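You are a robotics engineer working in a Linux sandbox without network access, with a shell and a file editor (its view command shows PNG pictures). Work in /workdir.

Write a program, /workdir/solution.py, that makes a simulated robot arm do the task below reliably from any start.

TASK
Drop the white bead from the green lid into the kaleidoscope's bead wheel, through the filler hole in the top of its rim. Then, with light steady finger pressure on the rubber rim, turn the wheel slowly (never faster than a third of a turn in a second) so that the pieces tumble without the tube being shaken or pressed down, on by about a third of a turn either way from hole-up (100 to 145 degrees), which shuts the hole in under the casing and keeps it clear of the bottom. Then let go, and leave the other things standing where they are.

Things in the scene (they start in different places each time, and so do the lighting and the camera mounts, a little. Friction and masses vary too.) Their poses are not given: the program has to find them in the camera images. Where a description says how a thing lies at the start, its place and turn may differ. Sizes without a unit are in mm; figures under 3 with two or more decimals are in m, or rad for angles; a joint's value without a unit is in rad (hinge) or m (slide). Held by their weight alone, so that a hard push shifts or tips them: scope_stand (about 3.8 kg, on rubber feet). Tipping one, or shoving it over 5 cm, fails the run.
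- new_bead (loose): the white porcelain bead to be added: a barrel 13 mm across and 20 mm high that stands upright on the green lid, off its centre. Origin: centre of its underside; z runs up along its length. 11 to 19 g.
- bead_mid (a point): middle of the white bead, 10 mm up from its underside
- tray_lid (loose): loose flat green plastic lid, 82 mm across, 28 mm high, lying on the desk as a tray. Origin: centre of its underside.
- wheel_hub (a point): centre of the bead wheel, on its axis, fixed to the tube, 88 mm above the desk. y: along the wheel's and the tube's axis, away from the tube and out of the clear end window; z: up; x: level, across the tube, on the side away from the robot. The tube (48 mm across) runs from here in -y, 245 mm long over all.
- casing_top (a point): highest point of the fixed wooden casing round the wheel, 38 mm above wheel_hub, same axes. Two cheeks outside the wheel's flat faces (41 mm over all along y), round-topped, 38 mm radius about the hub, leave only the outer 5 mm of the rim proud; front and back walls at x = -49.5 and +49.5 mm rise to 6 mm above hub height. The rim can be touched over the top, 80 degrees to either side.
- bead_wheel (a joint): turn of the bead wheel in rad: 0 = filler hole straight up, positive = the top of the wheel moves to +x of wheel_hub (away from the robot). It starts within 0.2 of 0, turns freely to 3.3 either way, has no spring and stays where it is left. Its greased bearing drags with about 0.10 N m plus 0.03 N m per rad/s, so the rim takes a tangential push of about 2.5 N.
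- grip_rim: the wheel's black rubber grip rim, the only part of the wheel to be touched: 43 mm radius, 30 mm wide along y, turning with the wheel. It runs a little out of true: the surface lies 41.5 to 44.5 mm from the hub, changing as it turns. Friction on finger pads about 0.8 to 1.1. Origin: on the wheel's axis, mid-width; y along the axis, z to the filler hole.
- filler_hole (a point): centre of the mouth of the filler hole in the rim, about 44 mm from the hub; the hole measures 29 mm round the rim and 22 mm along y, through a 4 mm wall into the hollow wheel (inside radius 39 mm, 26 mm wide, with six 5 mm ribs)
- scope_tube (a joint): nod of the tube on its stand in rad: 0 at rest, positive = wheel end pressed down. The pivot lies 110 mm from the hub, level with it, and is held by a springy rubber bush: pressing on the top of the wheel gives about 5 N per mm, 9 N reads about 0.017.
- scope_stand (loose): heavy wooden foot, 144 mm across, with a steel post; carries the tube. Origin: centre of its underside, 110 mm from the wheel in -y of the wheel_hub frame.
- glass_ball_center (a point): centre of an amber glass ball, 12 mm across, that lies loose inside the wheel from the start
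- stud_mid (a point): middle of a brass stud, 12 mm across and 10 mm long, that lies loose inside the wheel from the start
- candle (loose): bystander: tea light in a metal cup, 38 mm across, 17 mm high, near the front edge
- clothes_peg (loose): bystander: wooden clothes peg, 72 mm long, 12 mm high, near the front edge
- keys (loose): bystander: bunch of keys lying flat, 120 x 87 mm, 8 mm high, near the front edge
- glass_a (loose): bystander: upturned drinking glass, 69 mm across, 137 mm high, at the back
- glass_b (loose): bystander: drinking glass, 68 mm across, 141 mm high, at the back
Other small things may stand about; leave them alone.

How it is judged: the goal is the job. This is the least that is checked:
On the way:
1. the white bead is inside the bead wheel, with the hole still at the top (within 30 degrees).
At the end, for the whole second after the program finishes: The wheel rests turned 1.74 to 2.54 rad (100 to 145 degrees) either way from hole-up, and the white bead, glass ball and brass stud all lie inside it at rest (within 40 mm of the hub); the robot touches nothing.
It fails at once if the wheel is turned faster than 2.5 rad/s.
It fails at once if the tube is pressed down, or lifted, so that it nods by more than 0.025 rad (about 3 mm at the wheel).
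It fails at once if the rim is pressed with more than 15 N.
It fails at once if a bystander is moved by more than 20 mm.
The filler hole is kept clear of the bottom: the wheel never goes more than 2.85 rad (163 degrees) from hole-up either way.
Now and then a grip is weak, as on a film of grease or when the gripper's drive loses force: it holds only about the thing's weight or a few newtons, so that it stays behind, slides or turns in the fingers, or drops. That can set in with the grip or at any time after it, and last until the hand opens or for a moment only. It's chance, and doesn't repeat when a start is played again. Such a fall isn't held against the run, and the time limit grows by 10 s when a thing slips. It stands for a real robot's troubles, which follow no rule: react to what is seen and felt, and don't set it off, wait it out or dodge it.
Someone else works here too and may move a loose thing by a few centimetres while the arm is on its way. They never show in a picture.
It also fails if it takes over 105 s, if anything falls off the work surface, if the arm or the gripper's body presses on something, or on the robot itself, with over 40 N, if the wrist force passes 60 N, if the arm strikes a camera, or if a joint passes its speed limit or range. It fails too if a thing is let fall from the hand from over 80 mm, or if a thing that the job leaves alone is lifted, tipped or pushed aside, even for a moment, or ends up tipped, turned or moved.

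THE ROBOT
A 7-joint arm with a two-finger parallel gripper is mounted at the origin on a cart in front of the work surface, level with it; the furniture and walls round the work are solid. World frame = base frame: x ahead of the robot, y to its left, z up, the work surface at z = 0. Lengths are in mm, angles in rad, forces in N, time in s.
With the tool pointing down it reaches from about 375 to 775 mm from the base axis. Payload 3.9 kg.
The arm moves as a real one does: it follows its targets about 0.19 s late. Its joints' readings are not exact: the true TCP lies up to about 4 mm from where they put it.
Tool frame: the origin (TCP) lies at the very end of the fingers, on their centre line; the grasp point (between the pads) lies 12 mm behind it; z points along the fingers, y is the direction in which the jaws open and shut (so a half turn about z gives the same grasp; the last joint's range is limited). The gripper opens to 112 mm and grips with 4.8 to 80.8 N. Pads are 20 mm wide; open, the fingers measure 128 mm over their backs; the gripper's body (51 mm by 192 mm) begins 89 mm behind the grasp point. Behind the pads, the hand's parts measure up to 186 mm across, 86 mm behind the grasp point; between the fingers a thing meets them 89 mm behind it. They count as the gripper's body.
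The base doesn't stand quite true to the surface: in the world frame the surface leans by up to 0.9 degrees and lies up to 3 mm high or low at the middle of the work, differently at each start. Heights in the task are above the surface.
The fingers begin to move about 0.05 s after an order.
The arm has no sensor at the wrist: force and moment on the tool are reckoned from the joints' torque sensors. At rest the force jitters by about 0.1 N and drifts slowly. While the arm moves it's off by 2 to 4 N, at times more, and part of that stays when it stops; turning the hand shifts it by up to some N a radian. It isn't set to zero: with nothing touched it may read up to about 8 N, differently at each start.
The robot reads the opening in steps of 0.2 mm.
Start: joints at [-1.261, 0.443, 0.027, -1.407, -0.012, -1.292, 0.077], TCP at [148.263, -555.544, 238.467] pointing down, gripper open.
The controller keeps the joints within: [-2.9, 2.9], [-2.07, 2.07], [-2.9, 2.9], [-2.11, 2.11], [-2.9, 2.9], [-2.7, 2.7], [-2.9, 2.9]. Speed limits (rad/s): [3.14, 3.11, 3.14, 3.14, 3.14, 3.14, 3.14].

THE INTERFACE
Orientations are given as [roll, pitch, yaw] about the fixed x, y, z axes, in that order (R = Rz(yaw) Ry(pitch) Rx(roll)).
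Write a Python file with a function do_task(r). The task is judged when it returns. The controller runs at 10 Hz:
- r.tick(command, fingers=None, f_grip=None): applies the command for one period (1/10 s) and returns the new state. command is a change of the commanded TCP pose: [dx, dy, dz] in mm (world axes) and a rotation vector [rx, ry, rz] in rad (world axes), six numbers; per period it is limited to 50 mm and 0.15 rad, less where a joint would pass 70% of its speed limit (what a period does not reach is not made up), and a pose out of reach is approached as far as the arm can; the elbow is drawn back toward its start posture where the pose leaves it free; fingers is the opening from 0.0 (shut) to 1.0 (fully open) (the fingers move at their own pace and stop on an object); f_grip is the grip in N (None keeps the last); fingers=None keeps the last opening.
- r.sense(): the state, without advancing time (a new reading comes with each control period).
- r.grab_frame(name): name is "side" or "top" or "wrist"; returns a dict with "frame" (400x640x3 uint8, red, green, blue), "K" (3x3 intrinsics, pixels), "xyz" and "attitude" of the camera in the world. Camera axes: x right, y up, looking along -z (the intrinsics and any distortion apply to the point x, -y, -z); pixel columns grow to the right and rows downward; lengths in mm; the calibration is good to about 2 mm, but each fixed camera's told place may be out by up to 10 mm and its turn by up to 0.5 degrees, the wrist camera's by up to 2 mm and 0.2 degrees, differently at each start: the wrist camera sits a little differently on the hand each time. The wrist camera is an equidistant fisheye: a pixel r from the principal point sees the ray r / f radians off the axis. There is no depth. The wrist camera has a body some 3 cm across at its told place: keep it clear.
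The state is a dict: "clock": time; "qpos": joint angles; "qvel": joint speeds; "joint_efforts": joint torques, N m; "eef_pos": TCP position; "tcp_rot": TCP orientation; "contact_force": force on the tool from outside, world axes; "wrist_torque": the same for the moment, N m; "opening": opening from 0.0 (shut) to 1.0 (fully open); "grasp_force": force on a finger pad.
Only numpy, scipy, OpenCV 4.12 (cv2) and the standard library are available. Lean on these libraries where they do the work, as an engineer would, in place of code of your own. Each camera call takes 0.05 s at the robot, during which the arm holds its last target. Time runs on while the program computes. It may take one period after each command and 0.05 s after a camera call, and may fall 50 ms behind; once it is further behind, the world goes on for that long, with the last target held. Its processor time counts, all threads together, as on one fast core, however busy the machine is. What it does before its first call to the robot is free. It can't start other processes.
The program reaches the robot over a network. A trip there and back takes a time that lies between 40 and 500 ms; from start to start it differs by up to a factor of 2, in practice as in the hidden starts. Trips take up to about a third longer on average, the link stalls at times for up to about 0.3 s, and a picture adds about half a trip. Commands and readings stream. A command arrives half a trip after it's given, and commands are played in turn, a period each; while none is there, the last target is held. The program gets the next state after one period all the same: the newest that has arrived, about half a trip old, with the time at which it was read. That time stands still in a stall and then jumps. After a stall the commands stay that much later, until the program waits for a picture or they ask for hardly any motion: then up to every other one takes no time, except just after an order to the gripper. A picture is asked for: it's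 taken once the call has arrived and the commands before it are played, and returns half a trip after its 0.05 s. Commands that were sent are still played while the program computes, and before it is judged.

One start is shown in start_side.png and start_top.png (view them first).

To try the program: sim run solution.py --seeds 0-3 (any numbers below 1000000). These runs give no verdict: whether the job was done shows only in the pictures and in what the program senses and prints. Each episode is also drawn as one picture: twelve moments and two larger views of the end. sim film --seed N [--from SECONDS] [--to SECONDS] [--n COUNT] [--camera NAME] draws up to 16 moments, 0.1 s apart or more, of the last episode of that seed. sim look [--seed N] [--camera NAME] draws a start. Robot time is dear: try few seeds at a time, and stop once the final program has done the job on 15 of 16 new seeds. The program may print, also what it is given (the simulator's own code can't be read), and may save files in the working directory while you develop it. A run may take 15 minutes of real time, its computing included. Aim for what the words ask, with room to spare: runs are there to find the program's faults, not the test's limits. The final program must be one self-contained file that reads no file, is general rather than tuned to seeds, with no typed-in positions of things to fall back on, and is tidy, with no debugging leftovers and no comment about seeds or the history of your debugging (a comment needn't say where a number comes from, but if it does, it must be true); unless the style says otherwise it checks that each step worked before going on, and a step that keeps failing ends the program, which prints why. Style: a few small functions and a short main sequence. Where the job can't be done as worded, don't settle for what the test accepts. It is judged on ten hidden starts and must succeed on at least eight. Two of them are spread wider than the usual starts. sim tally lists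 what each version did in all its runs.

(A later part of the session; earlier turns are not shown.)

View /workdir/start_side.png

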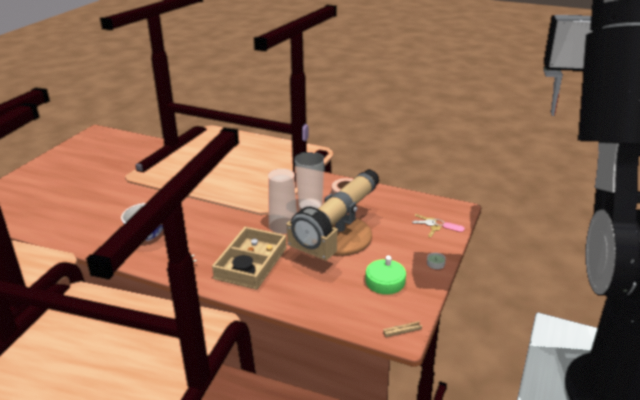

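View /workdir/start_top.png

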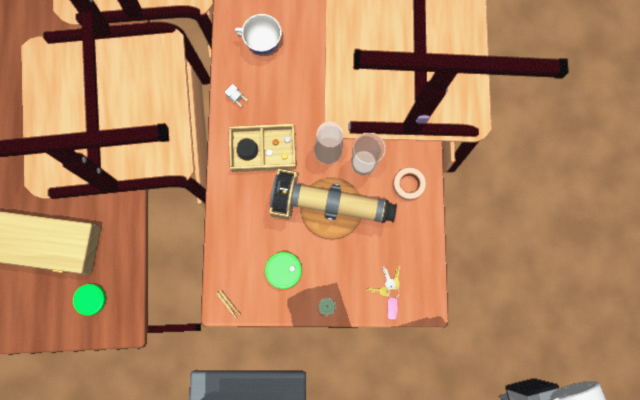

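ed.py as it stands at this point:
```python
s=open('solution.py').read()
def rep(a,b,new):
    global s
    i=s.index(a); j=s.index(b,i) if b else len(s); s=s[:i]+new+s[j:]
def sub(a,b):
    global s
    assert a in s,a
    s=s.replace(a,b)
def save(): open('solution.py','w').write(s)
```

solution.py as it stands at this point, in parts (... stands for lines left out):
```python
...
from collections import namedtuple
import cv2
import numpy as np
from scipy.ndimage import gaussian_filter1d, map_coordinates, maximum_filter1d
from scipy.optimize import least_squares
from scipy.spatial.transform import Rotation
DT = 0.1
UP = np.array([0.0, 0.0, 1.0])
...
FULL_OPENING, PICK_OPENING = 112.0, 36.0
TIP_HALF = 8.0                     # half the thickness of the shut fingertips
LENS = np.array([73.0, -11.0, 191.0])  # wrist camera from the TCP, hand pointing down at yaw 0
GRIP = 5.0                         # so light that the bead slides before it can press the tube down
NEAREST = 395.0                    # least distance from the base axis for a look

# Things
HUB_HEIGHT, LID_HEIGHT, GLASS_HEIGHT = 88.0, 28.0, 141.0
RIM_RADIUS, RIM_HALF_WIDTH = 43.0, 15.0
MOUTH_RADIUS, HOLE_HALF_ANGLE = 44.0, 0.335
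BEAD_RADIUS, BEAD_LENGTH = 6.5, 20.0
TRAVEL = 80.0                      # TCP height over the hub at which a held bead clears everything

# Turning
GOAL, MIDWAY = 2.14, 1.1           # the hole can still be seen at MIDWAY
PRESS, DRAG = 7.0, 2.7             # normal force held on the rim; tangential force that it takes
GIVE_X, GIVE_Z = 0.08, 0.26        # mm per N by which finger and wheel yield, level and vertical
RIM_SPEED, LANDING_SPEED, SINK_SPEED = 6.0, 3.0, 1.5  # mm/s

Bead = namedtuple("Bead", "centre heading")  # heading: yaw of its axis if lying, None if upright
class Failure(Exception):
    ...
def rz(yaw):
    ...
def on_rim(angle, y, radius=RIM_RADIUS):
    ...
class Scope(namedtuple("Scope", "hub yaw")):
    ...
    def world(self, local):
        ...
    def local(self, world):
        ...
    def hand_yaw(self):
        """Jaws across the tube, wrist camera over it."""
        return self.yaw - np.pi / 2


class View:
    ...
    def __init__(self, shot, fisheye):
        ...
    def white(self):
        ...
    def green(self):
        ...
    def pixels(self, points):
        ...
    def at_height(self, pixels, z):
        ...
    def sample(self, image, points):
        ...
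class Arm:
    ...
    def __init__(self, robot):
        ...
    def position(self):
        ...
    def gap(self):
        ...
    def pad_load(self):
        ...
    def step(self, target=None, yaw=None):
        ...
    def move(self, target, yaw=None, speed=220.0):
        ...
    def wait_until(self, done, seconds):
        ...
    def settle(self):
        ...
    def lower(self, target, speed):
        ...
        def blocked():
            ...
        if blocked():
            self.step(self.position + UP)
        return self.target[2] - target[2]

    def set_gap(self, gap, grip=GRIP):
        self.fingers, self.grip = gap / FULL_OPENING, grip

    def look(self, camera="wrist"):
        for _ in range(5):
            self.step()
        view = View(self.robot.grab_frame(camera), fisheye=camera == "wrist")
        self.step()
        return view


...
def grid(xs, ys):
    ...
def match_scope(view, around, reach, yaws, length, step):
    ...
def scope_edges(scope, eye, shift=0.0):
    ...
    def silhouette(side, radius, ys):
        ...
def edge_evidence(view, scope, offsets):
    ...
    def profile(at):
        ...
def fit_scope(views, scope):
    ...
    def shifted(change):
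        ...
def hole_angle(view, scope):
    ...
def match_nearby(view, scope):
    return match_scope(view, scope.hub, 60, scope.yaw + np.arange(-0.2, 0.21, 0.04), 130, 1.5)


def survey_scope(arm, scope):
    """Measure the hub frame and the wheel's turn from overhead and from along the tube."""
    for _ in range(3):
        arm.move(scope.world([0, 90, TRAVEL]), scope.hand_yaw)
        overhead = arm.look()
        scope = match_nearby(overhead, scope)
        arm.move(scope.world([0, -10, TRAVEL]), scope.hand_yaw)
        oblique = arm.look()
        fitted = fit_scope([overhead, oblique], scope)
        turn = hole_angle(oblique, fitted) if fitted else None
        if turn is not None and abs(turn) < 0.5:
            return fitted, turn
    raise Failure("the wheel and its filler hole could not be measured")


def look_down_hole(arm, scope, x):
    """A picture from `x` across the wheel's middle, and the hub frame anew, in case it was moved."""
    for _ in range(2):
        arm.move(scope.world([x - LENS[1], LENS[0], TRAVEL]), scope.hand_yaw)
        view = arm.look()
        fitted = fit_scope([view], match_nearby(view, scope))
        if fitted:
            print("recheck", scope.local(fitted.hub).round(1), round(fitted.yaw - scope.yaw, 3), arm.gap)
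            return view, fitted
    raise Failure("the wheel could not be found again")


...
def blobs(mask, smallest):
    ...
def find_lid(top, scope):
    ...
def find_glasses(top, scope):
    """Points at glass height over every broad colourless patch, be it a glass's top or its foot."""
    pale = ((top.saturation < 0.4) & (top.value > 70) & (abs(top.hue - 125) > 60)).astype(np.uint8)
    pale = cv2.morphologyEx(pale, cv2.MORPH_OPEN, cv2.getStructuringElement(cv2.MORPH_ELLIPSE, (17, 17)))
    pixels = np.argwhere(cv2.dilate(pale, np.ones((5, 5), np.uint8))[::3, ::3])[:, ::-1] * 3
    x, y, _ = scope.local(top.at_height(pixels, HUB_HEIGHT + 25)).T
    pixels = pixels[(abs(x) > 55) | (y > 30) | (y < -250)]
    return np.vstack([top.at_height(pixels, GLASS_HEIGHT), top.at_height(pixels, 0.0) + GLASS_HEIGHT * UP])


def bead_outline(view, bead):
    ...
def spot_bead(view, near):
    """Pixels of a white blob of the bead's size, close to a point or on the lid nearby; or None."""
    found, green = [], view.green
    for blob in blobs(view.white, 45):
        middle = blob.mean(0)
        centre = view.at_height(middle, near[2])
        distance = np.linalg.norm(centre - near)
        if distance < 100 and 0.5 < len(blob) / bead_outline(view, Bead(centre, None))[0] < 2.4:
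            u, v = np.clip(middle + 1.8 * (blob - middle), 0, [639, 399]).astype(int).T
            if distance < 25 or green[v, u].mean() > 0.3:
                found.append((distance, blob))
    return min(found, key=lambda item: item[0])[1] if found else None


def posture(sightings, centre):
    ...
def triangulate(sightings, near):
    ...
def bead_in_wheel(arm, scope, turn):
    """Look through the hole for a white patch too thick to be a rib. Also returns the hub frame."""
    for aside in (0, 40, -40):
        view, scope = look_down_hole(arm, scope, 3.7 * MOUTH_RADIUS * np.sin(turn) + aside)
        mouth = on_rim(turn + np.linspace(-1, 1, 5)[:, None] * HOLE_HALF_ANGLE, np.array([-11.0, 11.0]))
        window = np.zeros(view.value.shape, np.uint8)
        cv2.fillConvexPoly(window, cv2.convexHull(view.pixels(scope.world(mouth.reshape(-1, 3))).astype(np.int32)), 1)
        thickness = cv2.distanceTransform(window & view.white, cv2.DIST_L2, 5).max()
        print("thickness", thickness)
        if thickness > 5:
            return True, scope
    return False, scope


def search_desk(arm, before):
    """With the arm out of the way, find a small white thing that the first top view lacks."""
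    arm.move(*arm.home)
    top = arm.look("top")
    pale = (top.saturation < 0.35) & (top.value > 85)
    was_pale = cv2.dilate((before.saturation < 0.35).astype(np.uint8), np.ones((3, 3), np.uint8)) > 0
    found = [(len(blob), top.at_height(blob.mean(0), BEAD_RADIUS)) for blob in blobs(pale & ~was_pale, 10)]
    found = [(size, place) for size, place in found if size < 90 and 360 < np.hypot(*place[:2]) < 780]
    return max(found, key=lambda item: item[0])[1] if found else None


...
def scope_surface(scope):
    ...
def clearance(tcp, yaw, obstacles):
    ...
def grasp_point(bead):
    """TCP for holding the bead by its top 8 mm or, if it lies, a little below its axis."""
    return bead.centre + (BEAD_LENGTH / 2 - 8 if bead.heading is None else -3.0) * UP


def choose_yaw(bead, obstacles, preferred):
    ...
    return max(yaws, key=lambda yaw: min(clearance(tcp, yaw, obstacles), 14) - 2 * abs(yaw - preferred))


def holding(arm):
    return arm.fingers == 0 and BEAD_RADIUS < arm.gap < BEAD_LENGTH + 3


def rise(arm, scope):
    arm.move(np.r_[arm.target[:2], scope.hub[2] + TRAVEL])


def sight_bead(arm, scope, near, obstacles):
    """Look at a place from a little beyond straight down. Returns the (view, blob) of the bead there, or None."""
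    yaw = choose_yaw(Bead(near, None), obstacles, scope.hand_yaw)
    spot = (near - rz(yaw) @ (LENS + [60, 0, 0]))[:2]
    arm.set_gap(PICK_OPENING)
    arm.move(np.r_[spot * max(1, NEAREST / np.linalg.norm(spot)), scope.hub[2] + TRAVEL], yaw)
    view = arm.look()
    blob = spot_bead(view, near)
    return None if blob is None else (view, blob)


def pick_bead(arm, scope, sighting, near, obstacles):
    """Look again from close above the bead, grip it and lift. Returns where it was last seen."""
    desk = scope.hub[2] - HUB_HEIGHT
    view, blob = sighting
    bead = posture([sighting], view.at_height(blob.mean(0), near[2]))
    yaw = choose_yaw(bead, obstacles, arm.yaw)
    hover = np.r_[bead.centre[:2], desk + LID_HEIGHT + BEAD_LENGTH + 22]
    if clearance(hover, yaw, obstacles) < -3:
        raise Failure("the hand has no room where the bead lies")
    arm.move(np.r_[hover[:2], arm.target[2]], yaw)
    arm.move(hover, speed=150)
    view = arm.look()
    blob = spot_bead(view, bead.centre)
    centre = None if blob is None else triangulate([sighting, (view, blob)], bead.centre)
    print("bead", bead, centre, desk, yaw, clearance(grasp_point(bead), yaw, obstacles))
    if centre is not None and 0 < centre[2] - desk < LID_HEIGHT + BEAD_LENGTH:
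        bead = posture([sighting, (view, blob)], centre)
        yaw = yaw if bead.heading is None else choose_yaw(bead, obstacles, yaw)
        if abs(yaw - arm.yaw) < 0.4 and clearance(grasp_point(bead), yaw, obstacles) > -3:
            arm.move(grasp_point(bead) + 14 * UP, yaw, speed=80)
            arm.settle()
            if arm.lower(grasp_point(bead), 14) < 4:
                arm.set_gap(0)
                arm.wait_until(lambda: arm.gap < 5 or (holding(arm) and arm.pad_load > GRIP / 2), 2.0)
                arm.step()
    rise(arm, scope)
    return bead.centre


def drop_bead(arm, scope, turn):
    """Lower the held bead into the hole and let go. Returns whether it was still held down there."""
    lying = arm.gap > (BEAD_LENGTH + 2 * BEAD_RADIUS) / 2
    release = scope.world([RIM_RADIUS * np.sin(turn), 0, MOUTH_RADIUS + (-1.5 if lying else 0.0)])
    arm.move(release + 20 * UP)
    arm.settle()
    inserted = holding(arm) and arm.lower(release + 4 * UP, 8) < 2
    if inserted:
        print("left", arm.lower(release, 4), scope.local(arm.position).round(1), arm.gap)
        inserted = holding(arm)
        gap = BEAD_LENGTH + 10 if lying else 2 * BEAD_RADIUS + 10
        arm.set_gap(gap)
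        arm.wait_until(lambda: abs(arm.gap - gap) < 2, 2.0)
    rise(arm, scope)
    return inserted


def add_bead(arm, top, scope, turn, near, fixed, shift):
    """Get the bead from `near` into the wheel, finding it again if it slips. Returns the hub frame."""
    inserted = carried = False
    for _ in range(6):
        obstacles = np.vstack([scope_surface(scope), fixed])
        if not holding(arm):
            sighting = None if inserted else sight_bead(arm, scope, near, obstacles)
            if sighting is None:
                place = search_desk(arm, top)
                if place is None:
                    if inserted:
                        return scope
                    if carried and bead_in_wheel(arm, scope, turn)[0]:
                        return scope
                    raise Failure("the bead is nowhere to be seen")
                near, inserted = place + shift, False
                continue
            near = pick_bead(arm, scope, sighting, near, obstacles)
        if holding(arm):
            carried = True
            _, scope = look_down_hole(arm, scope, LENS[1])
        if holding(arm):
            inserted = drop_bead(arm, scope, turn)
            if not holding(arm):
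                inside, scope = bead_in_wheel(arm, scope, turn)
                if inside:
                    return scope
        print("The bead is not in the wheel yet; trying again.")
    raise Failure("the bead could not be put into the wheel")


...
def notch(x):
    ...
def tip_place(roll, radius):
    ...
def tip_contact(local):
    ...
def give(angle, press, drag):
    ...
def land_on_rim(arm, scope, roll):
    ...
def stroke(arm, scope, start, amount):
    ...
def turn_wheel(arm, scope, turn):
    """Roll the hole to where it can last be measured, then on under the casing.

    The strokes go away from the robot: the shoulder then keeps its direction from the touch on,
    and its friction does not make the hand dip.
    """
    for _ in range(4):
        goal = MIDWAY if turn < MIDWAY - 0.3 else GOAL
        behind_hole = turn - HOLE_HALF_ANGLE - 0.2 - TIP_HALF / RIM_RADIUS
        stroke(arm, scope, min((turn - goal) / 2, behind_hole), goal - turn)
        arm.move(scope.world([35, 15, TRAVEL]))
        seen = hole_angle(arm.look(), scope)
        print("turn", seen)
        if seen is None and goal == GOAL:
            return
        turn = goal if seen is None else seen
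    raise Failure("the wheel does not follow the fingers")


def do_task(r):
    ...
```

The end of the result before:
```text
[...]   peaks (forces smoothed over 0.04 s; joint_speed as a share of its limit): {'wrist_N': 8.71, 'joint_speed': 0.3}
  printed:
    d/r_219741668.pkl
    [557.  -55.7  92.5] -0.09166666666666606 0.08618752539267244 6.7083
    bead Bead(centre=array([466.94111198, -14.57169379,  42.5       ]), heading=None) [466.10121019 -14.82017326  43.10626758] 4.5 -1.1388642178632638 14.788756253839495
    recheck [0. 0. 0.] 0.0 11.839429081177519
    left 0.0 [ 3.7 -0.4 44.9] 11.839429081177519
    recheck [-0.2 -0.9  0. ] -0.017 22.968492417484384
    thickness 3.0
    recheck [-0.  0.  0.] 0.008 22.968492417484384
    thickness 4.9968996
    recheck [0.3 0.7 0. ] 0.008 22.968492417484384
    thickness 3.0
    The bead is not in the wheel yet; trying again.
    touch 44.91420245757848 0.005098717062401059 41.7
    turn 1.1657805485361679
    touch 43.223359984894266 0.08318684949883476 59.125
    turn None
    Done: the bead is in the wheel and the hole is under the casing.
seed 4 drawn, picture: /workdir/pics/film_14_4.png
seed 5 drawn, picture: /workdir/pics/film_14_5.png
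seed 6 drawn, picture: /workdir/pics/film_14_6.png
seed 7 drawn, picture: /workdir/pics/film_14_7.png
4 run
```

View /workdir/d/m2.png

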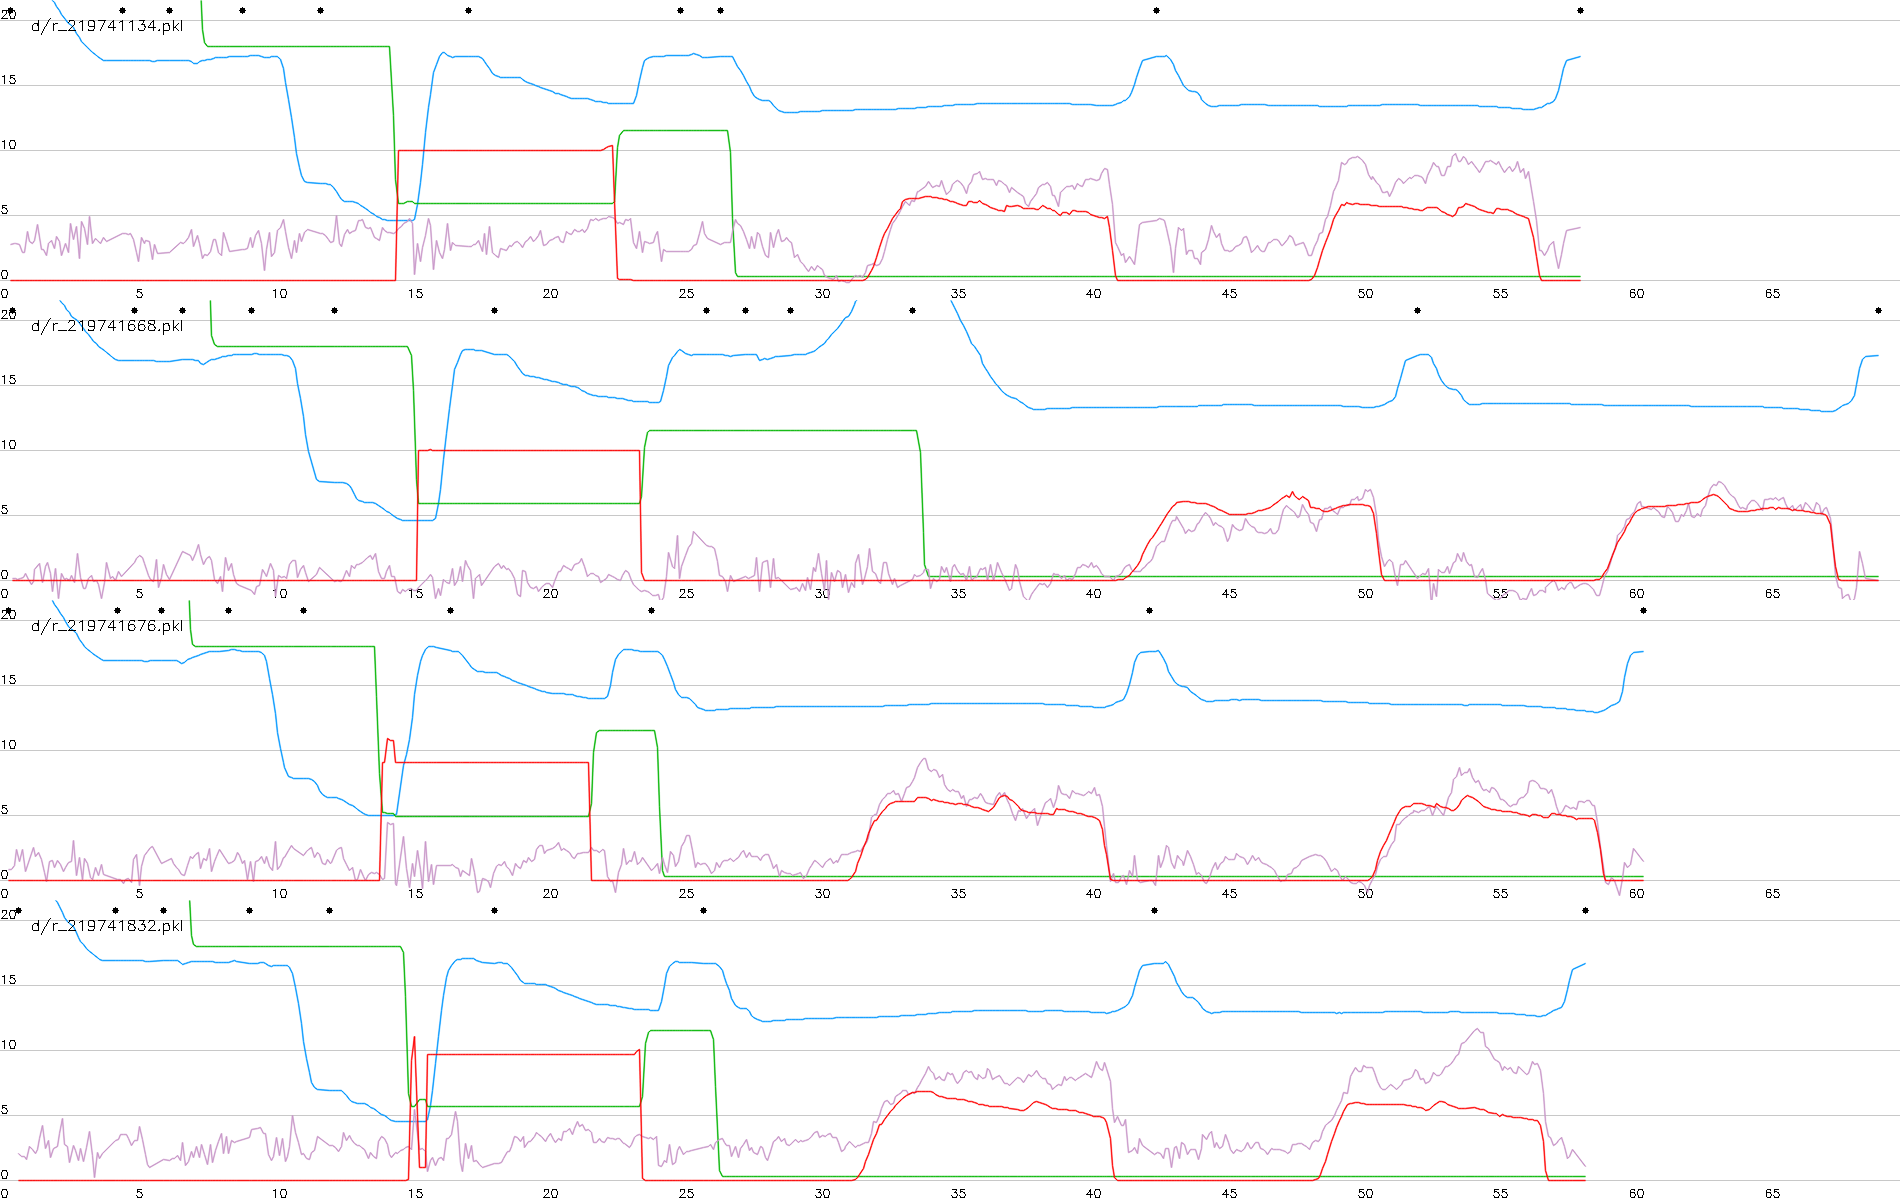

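```bash
cd /workdir; python3 -c "
import cv2,pickle,numpy as np
o=[]
for f,ids in(('219741668',(6,7,8)),('219741134',(6,7)),('219741676',(6,)),('219741832',(6,5))):
  P,L=pickle.load(open('d/r_%s.pkl'%f,'rb'))
  for i in ids: o.append(cv2.resize(P[i]['frame'][70:190,230:390,::-1],None,fx=3,fy=3,interpolation=2))
cv2.imwrite('d/m.png',np.vstack([np.hstack(o[:4]),np.hstack(o[4:])]))
P,L=pickle.load(open('d/r_219741832.pkl','rb'))
for c,k,s in L[132:148]: print(k,s['clock'],s['eef_pos'][2].round(1),s['opening']*112,s['grasp_force'])"
```

View /workdir/d/m.png

```text
{'fingers': 0.0, 'f_grip': 5.0} 15.4583 44.8 12.31300624442462 0.4632501444666559
{'fingers': 0.0, 'f_grip': 5.0} 15.55 44.8 12.31300624442462 0.4640655409457395
{'fingers': 0.0, 'f_grip': 5.0} 15.6583 44.9 12.31300624442462 0.4648640523919312
{'fingers': 0.0, 'f_grip': 5.0} 15.7583 46.7 11.365851917930417 4.813255610240503
{'fingers': 0.0, 'f_grip': 5.0} 15.8583 57.1 11.365851917930417 4.813434287962082
{'fingers': 0.0, 'f_grip': 5.0} 15.9333 68.8 11.365851917930417 4.814123843343623
{'fingers': 0.0, 'f_grip': 5.0} 16.05 89.6 11.365851917930417 4.81440343395434
{'fingers': 0.0, 'f_grip': 5.0} 16.1583 110.3 11.365851917930417 4.814720000401849
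{'fingers': 0.0, 'f_grip': 5.0} 16.2667 130.3 11.365851917930417 4.815071489433649
{'fingers': 0.0, 'f_grip': 5.0} 16.3417 142.2 11.365851917930417 4.814971161927133
{'fingers': 0.0, 'f_grip': 5.0} 16.4583 155.9 11.365851917930417 4.8293138026610904
{'fingers': 0.0, 'f_grip': 5.0} 16.5417 161.5 11.365851917930417 4.829630572435235
{'fingers': 0.0, 'f_grip': 5.0} 16.65 165.0 11.365851917930417 4.813740339357082
{'fingers': 0.0, 'f_grip': 5.0} 16.7667 169.1 11.365851917930417 4.829671813063214
{'fingers': 0.0, 'f_grip': 5.0} 16.8583 170.0 11.365851917930417 4.83839966756932
{'fingers': 0.0, 'f_grip': 5.0} 16.9583 169.9 11.365851917930417 4.8288188998594705
```

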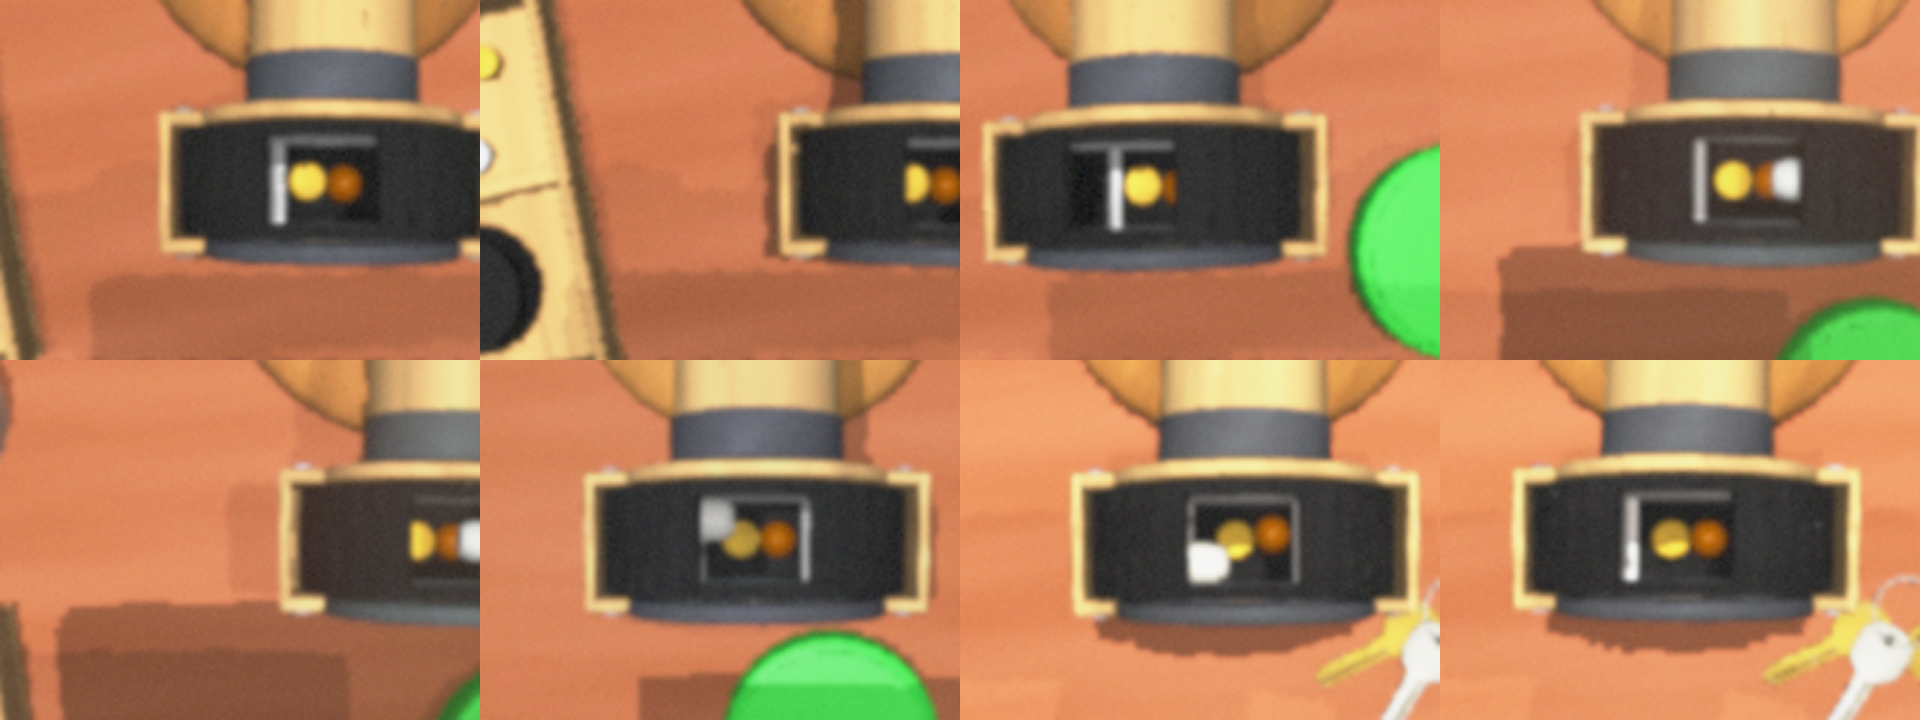

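```bash
cd /workdir; python3 -c "
import cv2,pickle,numpy as np
P,L=pickle.load(open('d/r_219741668.pkl','rb'))
cv2.imwrite('d/m.png',np.hstack([cv2.resize(P[7]['frame'][70:190,310:470,::-1],None,fx=4,fy=4,interpolation=2),cv2.resize(P[9]['frame'][120:330,150:430,::-1],(640,480),interpolation=2),cv2.resize(P[10]['frame'][130:250,270:430,::-1],None,fx=4,fy=4,interpolation=2)]))"
```

View /workdir/d/m.png

View /workdir/pics/film_14_7.png

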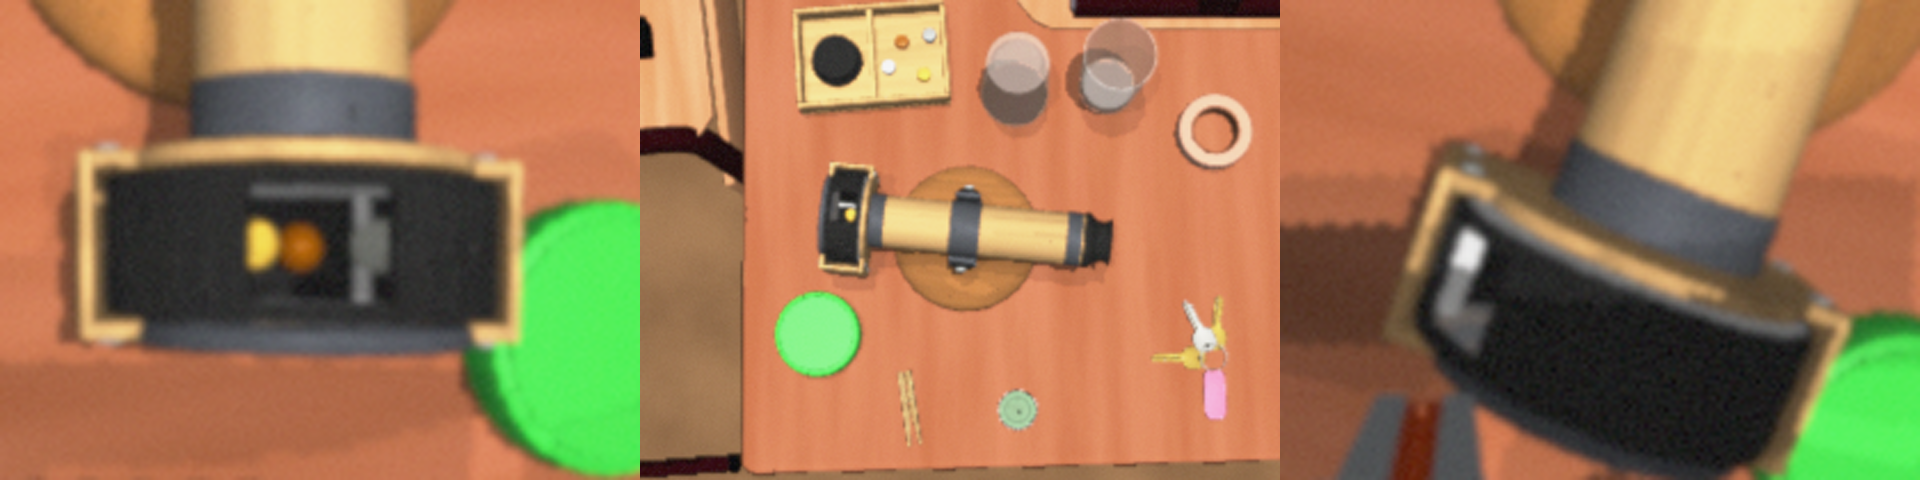

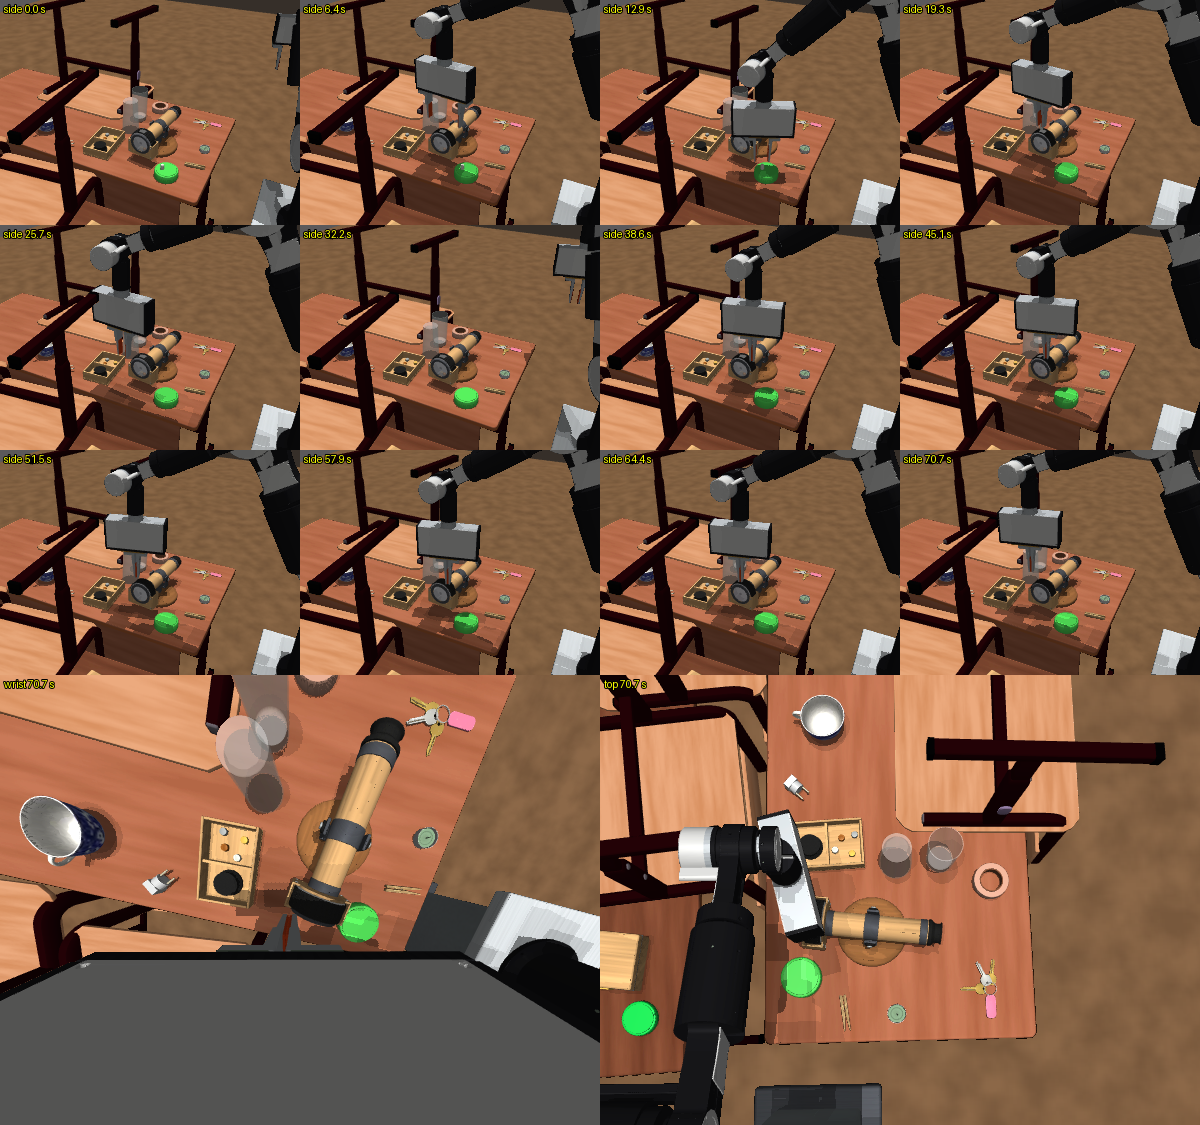

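```bash
cd /workdir; cat > t10.py <<'E'
from solution import *
import pickle,glob
o=pickle.load(open(glob.glob('d/start*')[0],'rb'));T=View(o['top'],False);S=View(o['side'],False)
cv2.imwrite('d/m.png',np.hstack([cv2.resize(v.rgb[...,::-1],None,fx=1.5,fy=1.5) for v in (T,S)]))
# space carving with the dark-red frame colour
dark=lambda v:((v.value<70)&(v.saturation>.45)).astype(np.float32)
g=np.stack(np.meshgrid(np.arange(300,850,8.),np.arange(-500,330,8.),np.arange(60,500,8.),indexing='ij'),-1)
m=np.ones(g.shape[:3],bool)
for v in (T,S): m&=v.sample(dark(v),g)>.5
from scipy.ndimage import label
l,n=label(m,np.ones((3,3,3)))
for i in range(1,n+1):
    p=g[l==i]
    if len(p)>25: print(len(p),p.min(0),p.max(0))
p=g[m]
for y in range(40,330,32):
    q=p[(abs(p[:,1]-y)<5)&(p[:,2]>300)]
    if len(q): print(y,q.min(0),q.max(0))
E
python3 t10.py
```

View /workdir/d/m.png

```text
4483 [540. -20.  60.] [844. 324. 492.]
3056 [ 644. -500.   60.] [ 844. -260.  476.]
192 [772.  -4. 252.] [844.  44. 484.]
60 [820. -20. 388.] [844.  -4. 492.]
44 [820.  20. 164.] [844.  44. 236.]
40 [580.  36. 372.] [588.  44. 380.]
72 [572.  68. 316.] [692.  76. 404.]
104 [564. 100. 308.] [692. 108. 420.]
136 [556. 132. 316.] [684. 140. 436.]
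168 [548. 164. 308.] [692. 172. 468.]
200 [540. 196. 308.] [716. 204. 468.]
232 [556. 228. 308.] [676. 236. 492.]
264 [596. 260. 308.] [668. 268. 492.]
296 [604. 292. 316.] [668. 300. 444.]
328 [620. 324. 324.] [660. 324. 396.]
```

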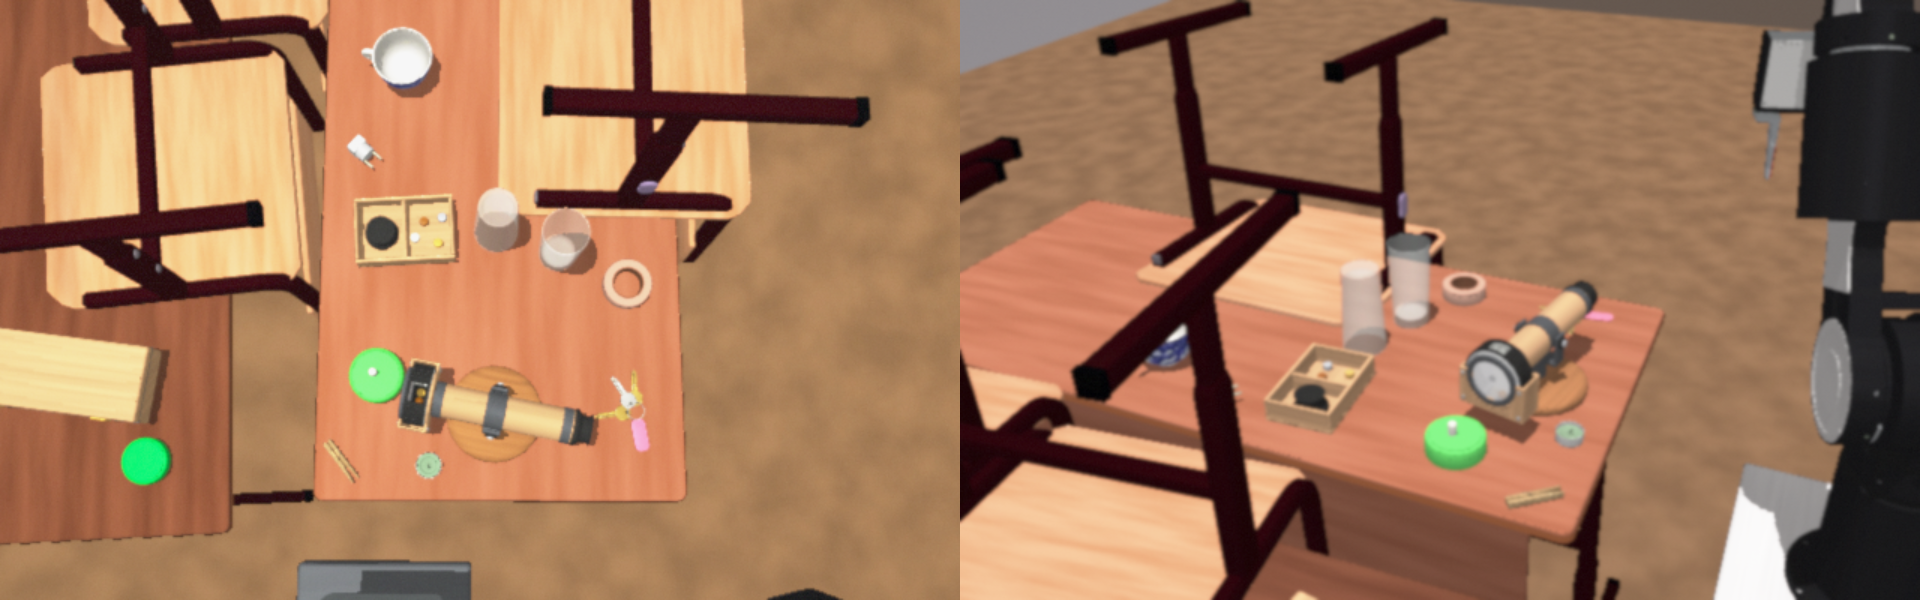

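```bash
cd /workdir; cat > t10.py <<'E'
from solution import *
import pickle,glob
o=pickle.load(open(glob.glob('d/start*')[0],'rb'));T=View(o['top'],False);S=View(o['side'],False)
for a,b in (((257,213),(1290,200)),((548,100),(1334,72)),((863,112),(1440,25)),((540,198),(1388,295))):
    f=least_squares(lambda p:np.r_[T.pixels(p)-np.array(a)/1.5,S.pixels(p)-(np.array(b)-[960,0])/1.5],[600,0,300.]);print(f.x.round(),f.fun.round(1))
for z in (0,101,190,215,240): print(z,S.pixels(np.array([148+93,-555+25,238.+z]))*1.5+[960,0])
# hub spread seen in the 48 looks
H=[];Ld=[]
for i in range(5,53):
    top=View(dict(o['top'],frame=cv2.imread('pics/look_%d.png'%i)[...,::-1].copy()),False)
    r=match_scope(top, np.array([550.0, -150.0, HUB_HEIGHT]), 270, np.arange(-0.7, 0.71, 0.05), 240, 4.0);H.append([*r.hub[:2],r.yaw*57]);Ld.append(find_lid(top,r)[:2])
H=np.array(H).round().astype(int);Ld=np.array(Ld).round().astype(int);print(H[np.argsort(-H[:,0])][:14].tolist(),H.min(0),H.max(0));print(Ld[np.argsort(-Ld[:,0])][:10].tolist(),Ld.min(0),Ld.max(0))
E
python3 t10.py
```

```text
[659.  61. 369.] [ 1.7  3.8 -3.8 -1. ]
[ 788. -273.  396.] [ 0.9  2.1 -2.7 -0.7]
[ 786. -644.  367.] [ 0.3  0.8 -1.3 -0.2]
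[ 755. -293.   31.] [  3.9  10.2 -11.2  -2.2]
0 [1741.33613676  165.20219832]
101 [1752.3438614   100.23266255]
190 [1762.79725761   38.53487104]
215 [1765.87188165   20.38789671]
240 [1769.01067204    1.86220123]
[[609, -159, -9], [603, -117, 6], [590, -98, 0], [585, -159, 11], [584, -188, -3], [579, -20, -6], [575, -25, -11], [568, -193, -9], [567, -120, -9], [566, -182, 0], [566, -153, -11], [563, -173, 3], [563, -173, 3], [558, -153, 6]] [ 425 -290  -11] [609 -20  11]
[[625, -91], [602, -8], [597, 17], [570, -104], [570, -9], [569, -106], [567, -19], [566, -36], [559, -12], [551, 11]] [ 408 -156] [625  25]
```

```bash
cd /workdir; python3 - <<'E'
from ed import *
sub('''"""Jaws across the tube, wrist camera over it."""
        return self.yaw - np.pi / 2''','''"""Jaws across the tube, wrist camera on the window's side."""
        return self.yaw + np.pi / 2''')
sub("scope.world([0, 90, TRAVEL])","scope.world([0, -90, TRAVEL])");sub("scope.world([0, -10, TRAVEL])","scope.world([0, 10, TRAVEL])")
sub("[x - LENS[1], LENS[0], TRAVEL]","[x + LENS[1], -LENS[0], TRAVEL]");sub("look_down_hole(arm, scope, LENS[1])","look_down_hole(arm, scope, 0.0)")
sub("0.04), 130, 1.5)","0.04), 85, 1.5)")
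sub("scope.world([35, 15, TRAVEL])","scope.world([35, -20, LOW_TRAVEL + 5])")
sub("clears everything\n","clears everything\nLOW_TRAVEL = 55.0                  # and at which the hand's body passes under the chairs' feet\n")
rep('def rise','def sight_bead','''def rise(arm, scope, height=TRAVEL):
    arm.move(np.r_[arm.target[:2], scope.hub[2] + height])


def stand_off(scope, place):
    """A point at travel height, a little from a place toward the wheel, where there is headroom."""
    toward = (scope.hub - place)[:2]
    return np.r_[place[:2] + toward * min(1, 70 / np.linalg.norm(toward)), scope.hub[2] + TRAVEL]


def grip_bead(arm, bead):
    """Shut the fingers; grip anew if they feel weak, and lower if they caught only the barrel's taper."""
    for retries in (2, 1, 0):
        arm.set_gap(0)
        arm.wait_until(lambda: arm.gap < 5 or (holding(arm) and arm.pad_load > 0.5), 2.0)
        arm.step()
        arm.step()
        shallow = bead.heading is None and arm.gap < 11.0
        print("grip", arm.gap, arm.pad_load)
        if not (retries and holding(arm) and (shallow or arm.pad_load < GRIP)):
            return
        arm.open_to(arm.gap + 12)
        if shallow:
            arm.lower(arm.target - 3.5 * UP, 14)


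''')
sub('''    def look(self''','''    def open_to(self, gap):
        self.set_gap(gap)
        if not self.wait_until(lambda: self.gap > gap - 2, 3.0):
            raise Failure("the fingers do not open")

    def look(self''')
rep("        gap = BEAD_LENGTH + 10","    rise(arm, scope)\n    return inserted","        arm.open_to(BEAD_LENGTH + 10 if lying else 2 * BEAD_RADIUS + 10)\n")
rep("                arm.set_gap(0)\n                arm.wait_until","    return bead.centre","""                grip_bead(arm, bead)
    rise(arm, scope, LOW_TRAVEL)
    arm.move(stand_off(scope, hover))
""")
sub("    arm.move(np.r_[hover[:2], arm.target[2]], yaw)\n","    arm.move(stand_off(scope, hover), yaw)\n    arm.move(np.r_[hover[:2], scope.hub[2] + LOW_TRAVEL])\n")
sub("top 8 mm","top 9 mm"); sub("BEAD_LENGTH / 2 - 8 if","BEAD_LENGTH / 2 - 9 if")
rep("    for aside in (0","        mouth =","    for aside in (0, 50, -50):\n        view, scope = look_down_hole(arm, scope, np.clip(160 * np.sin(turn) + aside, -65, 65))\n")
sub("window & view.white,","window & view.pale(0.25, 65),"); sub("thickness > 5:","thickness > 4.5:")
rep("    @property\n    def white","    @property\n    def green",'''    def pale(self, saturation, value):
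        return (self.saturation < saturation) & (self.value > value)

''')
sub("blobs(view.white, 45)","blobs(view.pale(0.25, 80), 45)")
sub("((top.saturation < 0.4) & (top.value > 70) & (abs","(top.pale(0.4, 70) & (abs")
rep('def search_desk','# -----','''def search_desk(arm, scope, before):
    """With the arm out of the way, find a small white thing that the first top view lacks."""
    arm.move(*arm.home)
    top = arm.look("top")
    arm.move(scope.world([0, -LENS[0], TRAVEL]), scope.hand_yaw)
    was_pale = before.pale(0.35, 80)
    found = [(len(blob), top.at_height(blob.mean(0), BEAD_RADIUS)) for blob in blobs(top.pale(0.35, 80), 12)
             if len(blob) < 90 and was_pale[blob[:, 1], blob[:, 0]].mean() < 0.4]
    found = [(size, place) for size, place in found if 360 < np.hypot(*place[:2]) < 780]
    print("search", found)
    return max(found, key=lambda item: item[0])[1] if found else None


''')
sub("search_desk(arm, top)","search_desk(arm, scope, top)")
save()
E
cat > t11.py <<'E'
from solution import *
import pickle,glob
o=pickle.load(open(glob.glob('d/start*')[0],'rb'))
for i in range(5,53):
    top=View(dict(o['top'],frame=cv2.imread('pics/look_%d.png'%i)[...,::-1].copy()),False)
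    r=match_scope(top, np.array([550.0, -150.0, HUB_HEIGHT]), 270, np.arange(-0.7, 0.71, 0.05), 240, 4.0);l=find_lid(top,r)
    if l[0]>590 or r.hub[1]>-30 or r.hub[0]>600 or l[0]<420 or np.linalg.norm((l-r.hub)[:2])<80: print(i-4,r.hub.round(),l.round())
E
python3 t11.py
```

```text
6 [ 518. -130.   88.] [491. -57.  28.]
7 [579. -20.  88.] [473.  13.  28.]
9 [ 603. -117.   88.] [ 427. -121.   28.]
13 [ 499. -173.   88.] [ 518. -102.   28.]
17 [522. -72.  88.] [602.  -8.  28.]
23 [575. -25.  88.] [444. -47.  28.]
24 [ 546. -178.   88.] [625. -91.  28.]
26 [ 563. -173.   88.] [597.  17.  28.]
38 [ 469. -290.   88.] [ 408. -112.   28.]
44 [ 494. -157.   88.] [507. -81.  28.]
47 [ 609. -159.   88.] [ 486. -156.   28.]
```

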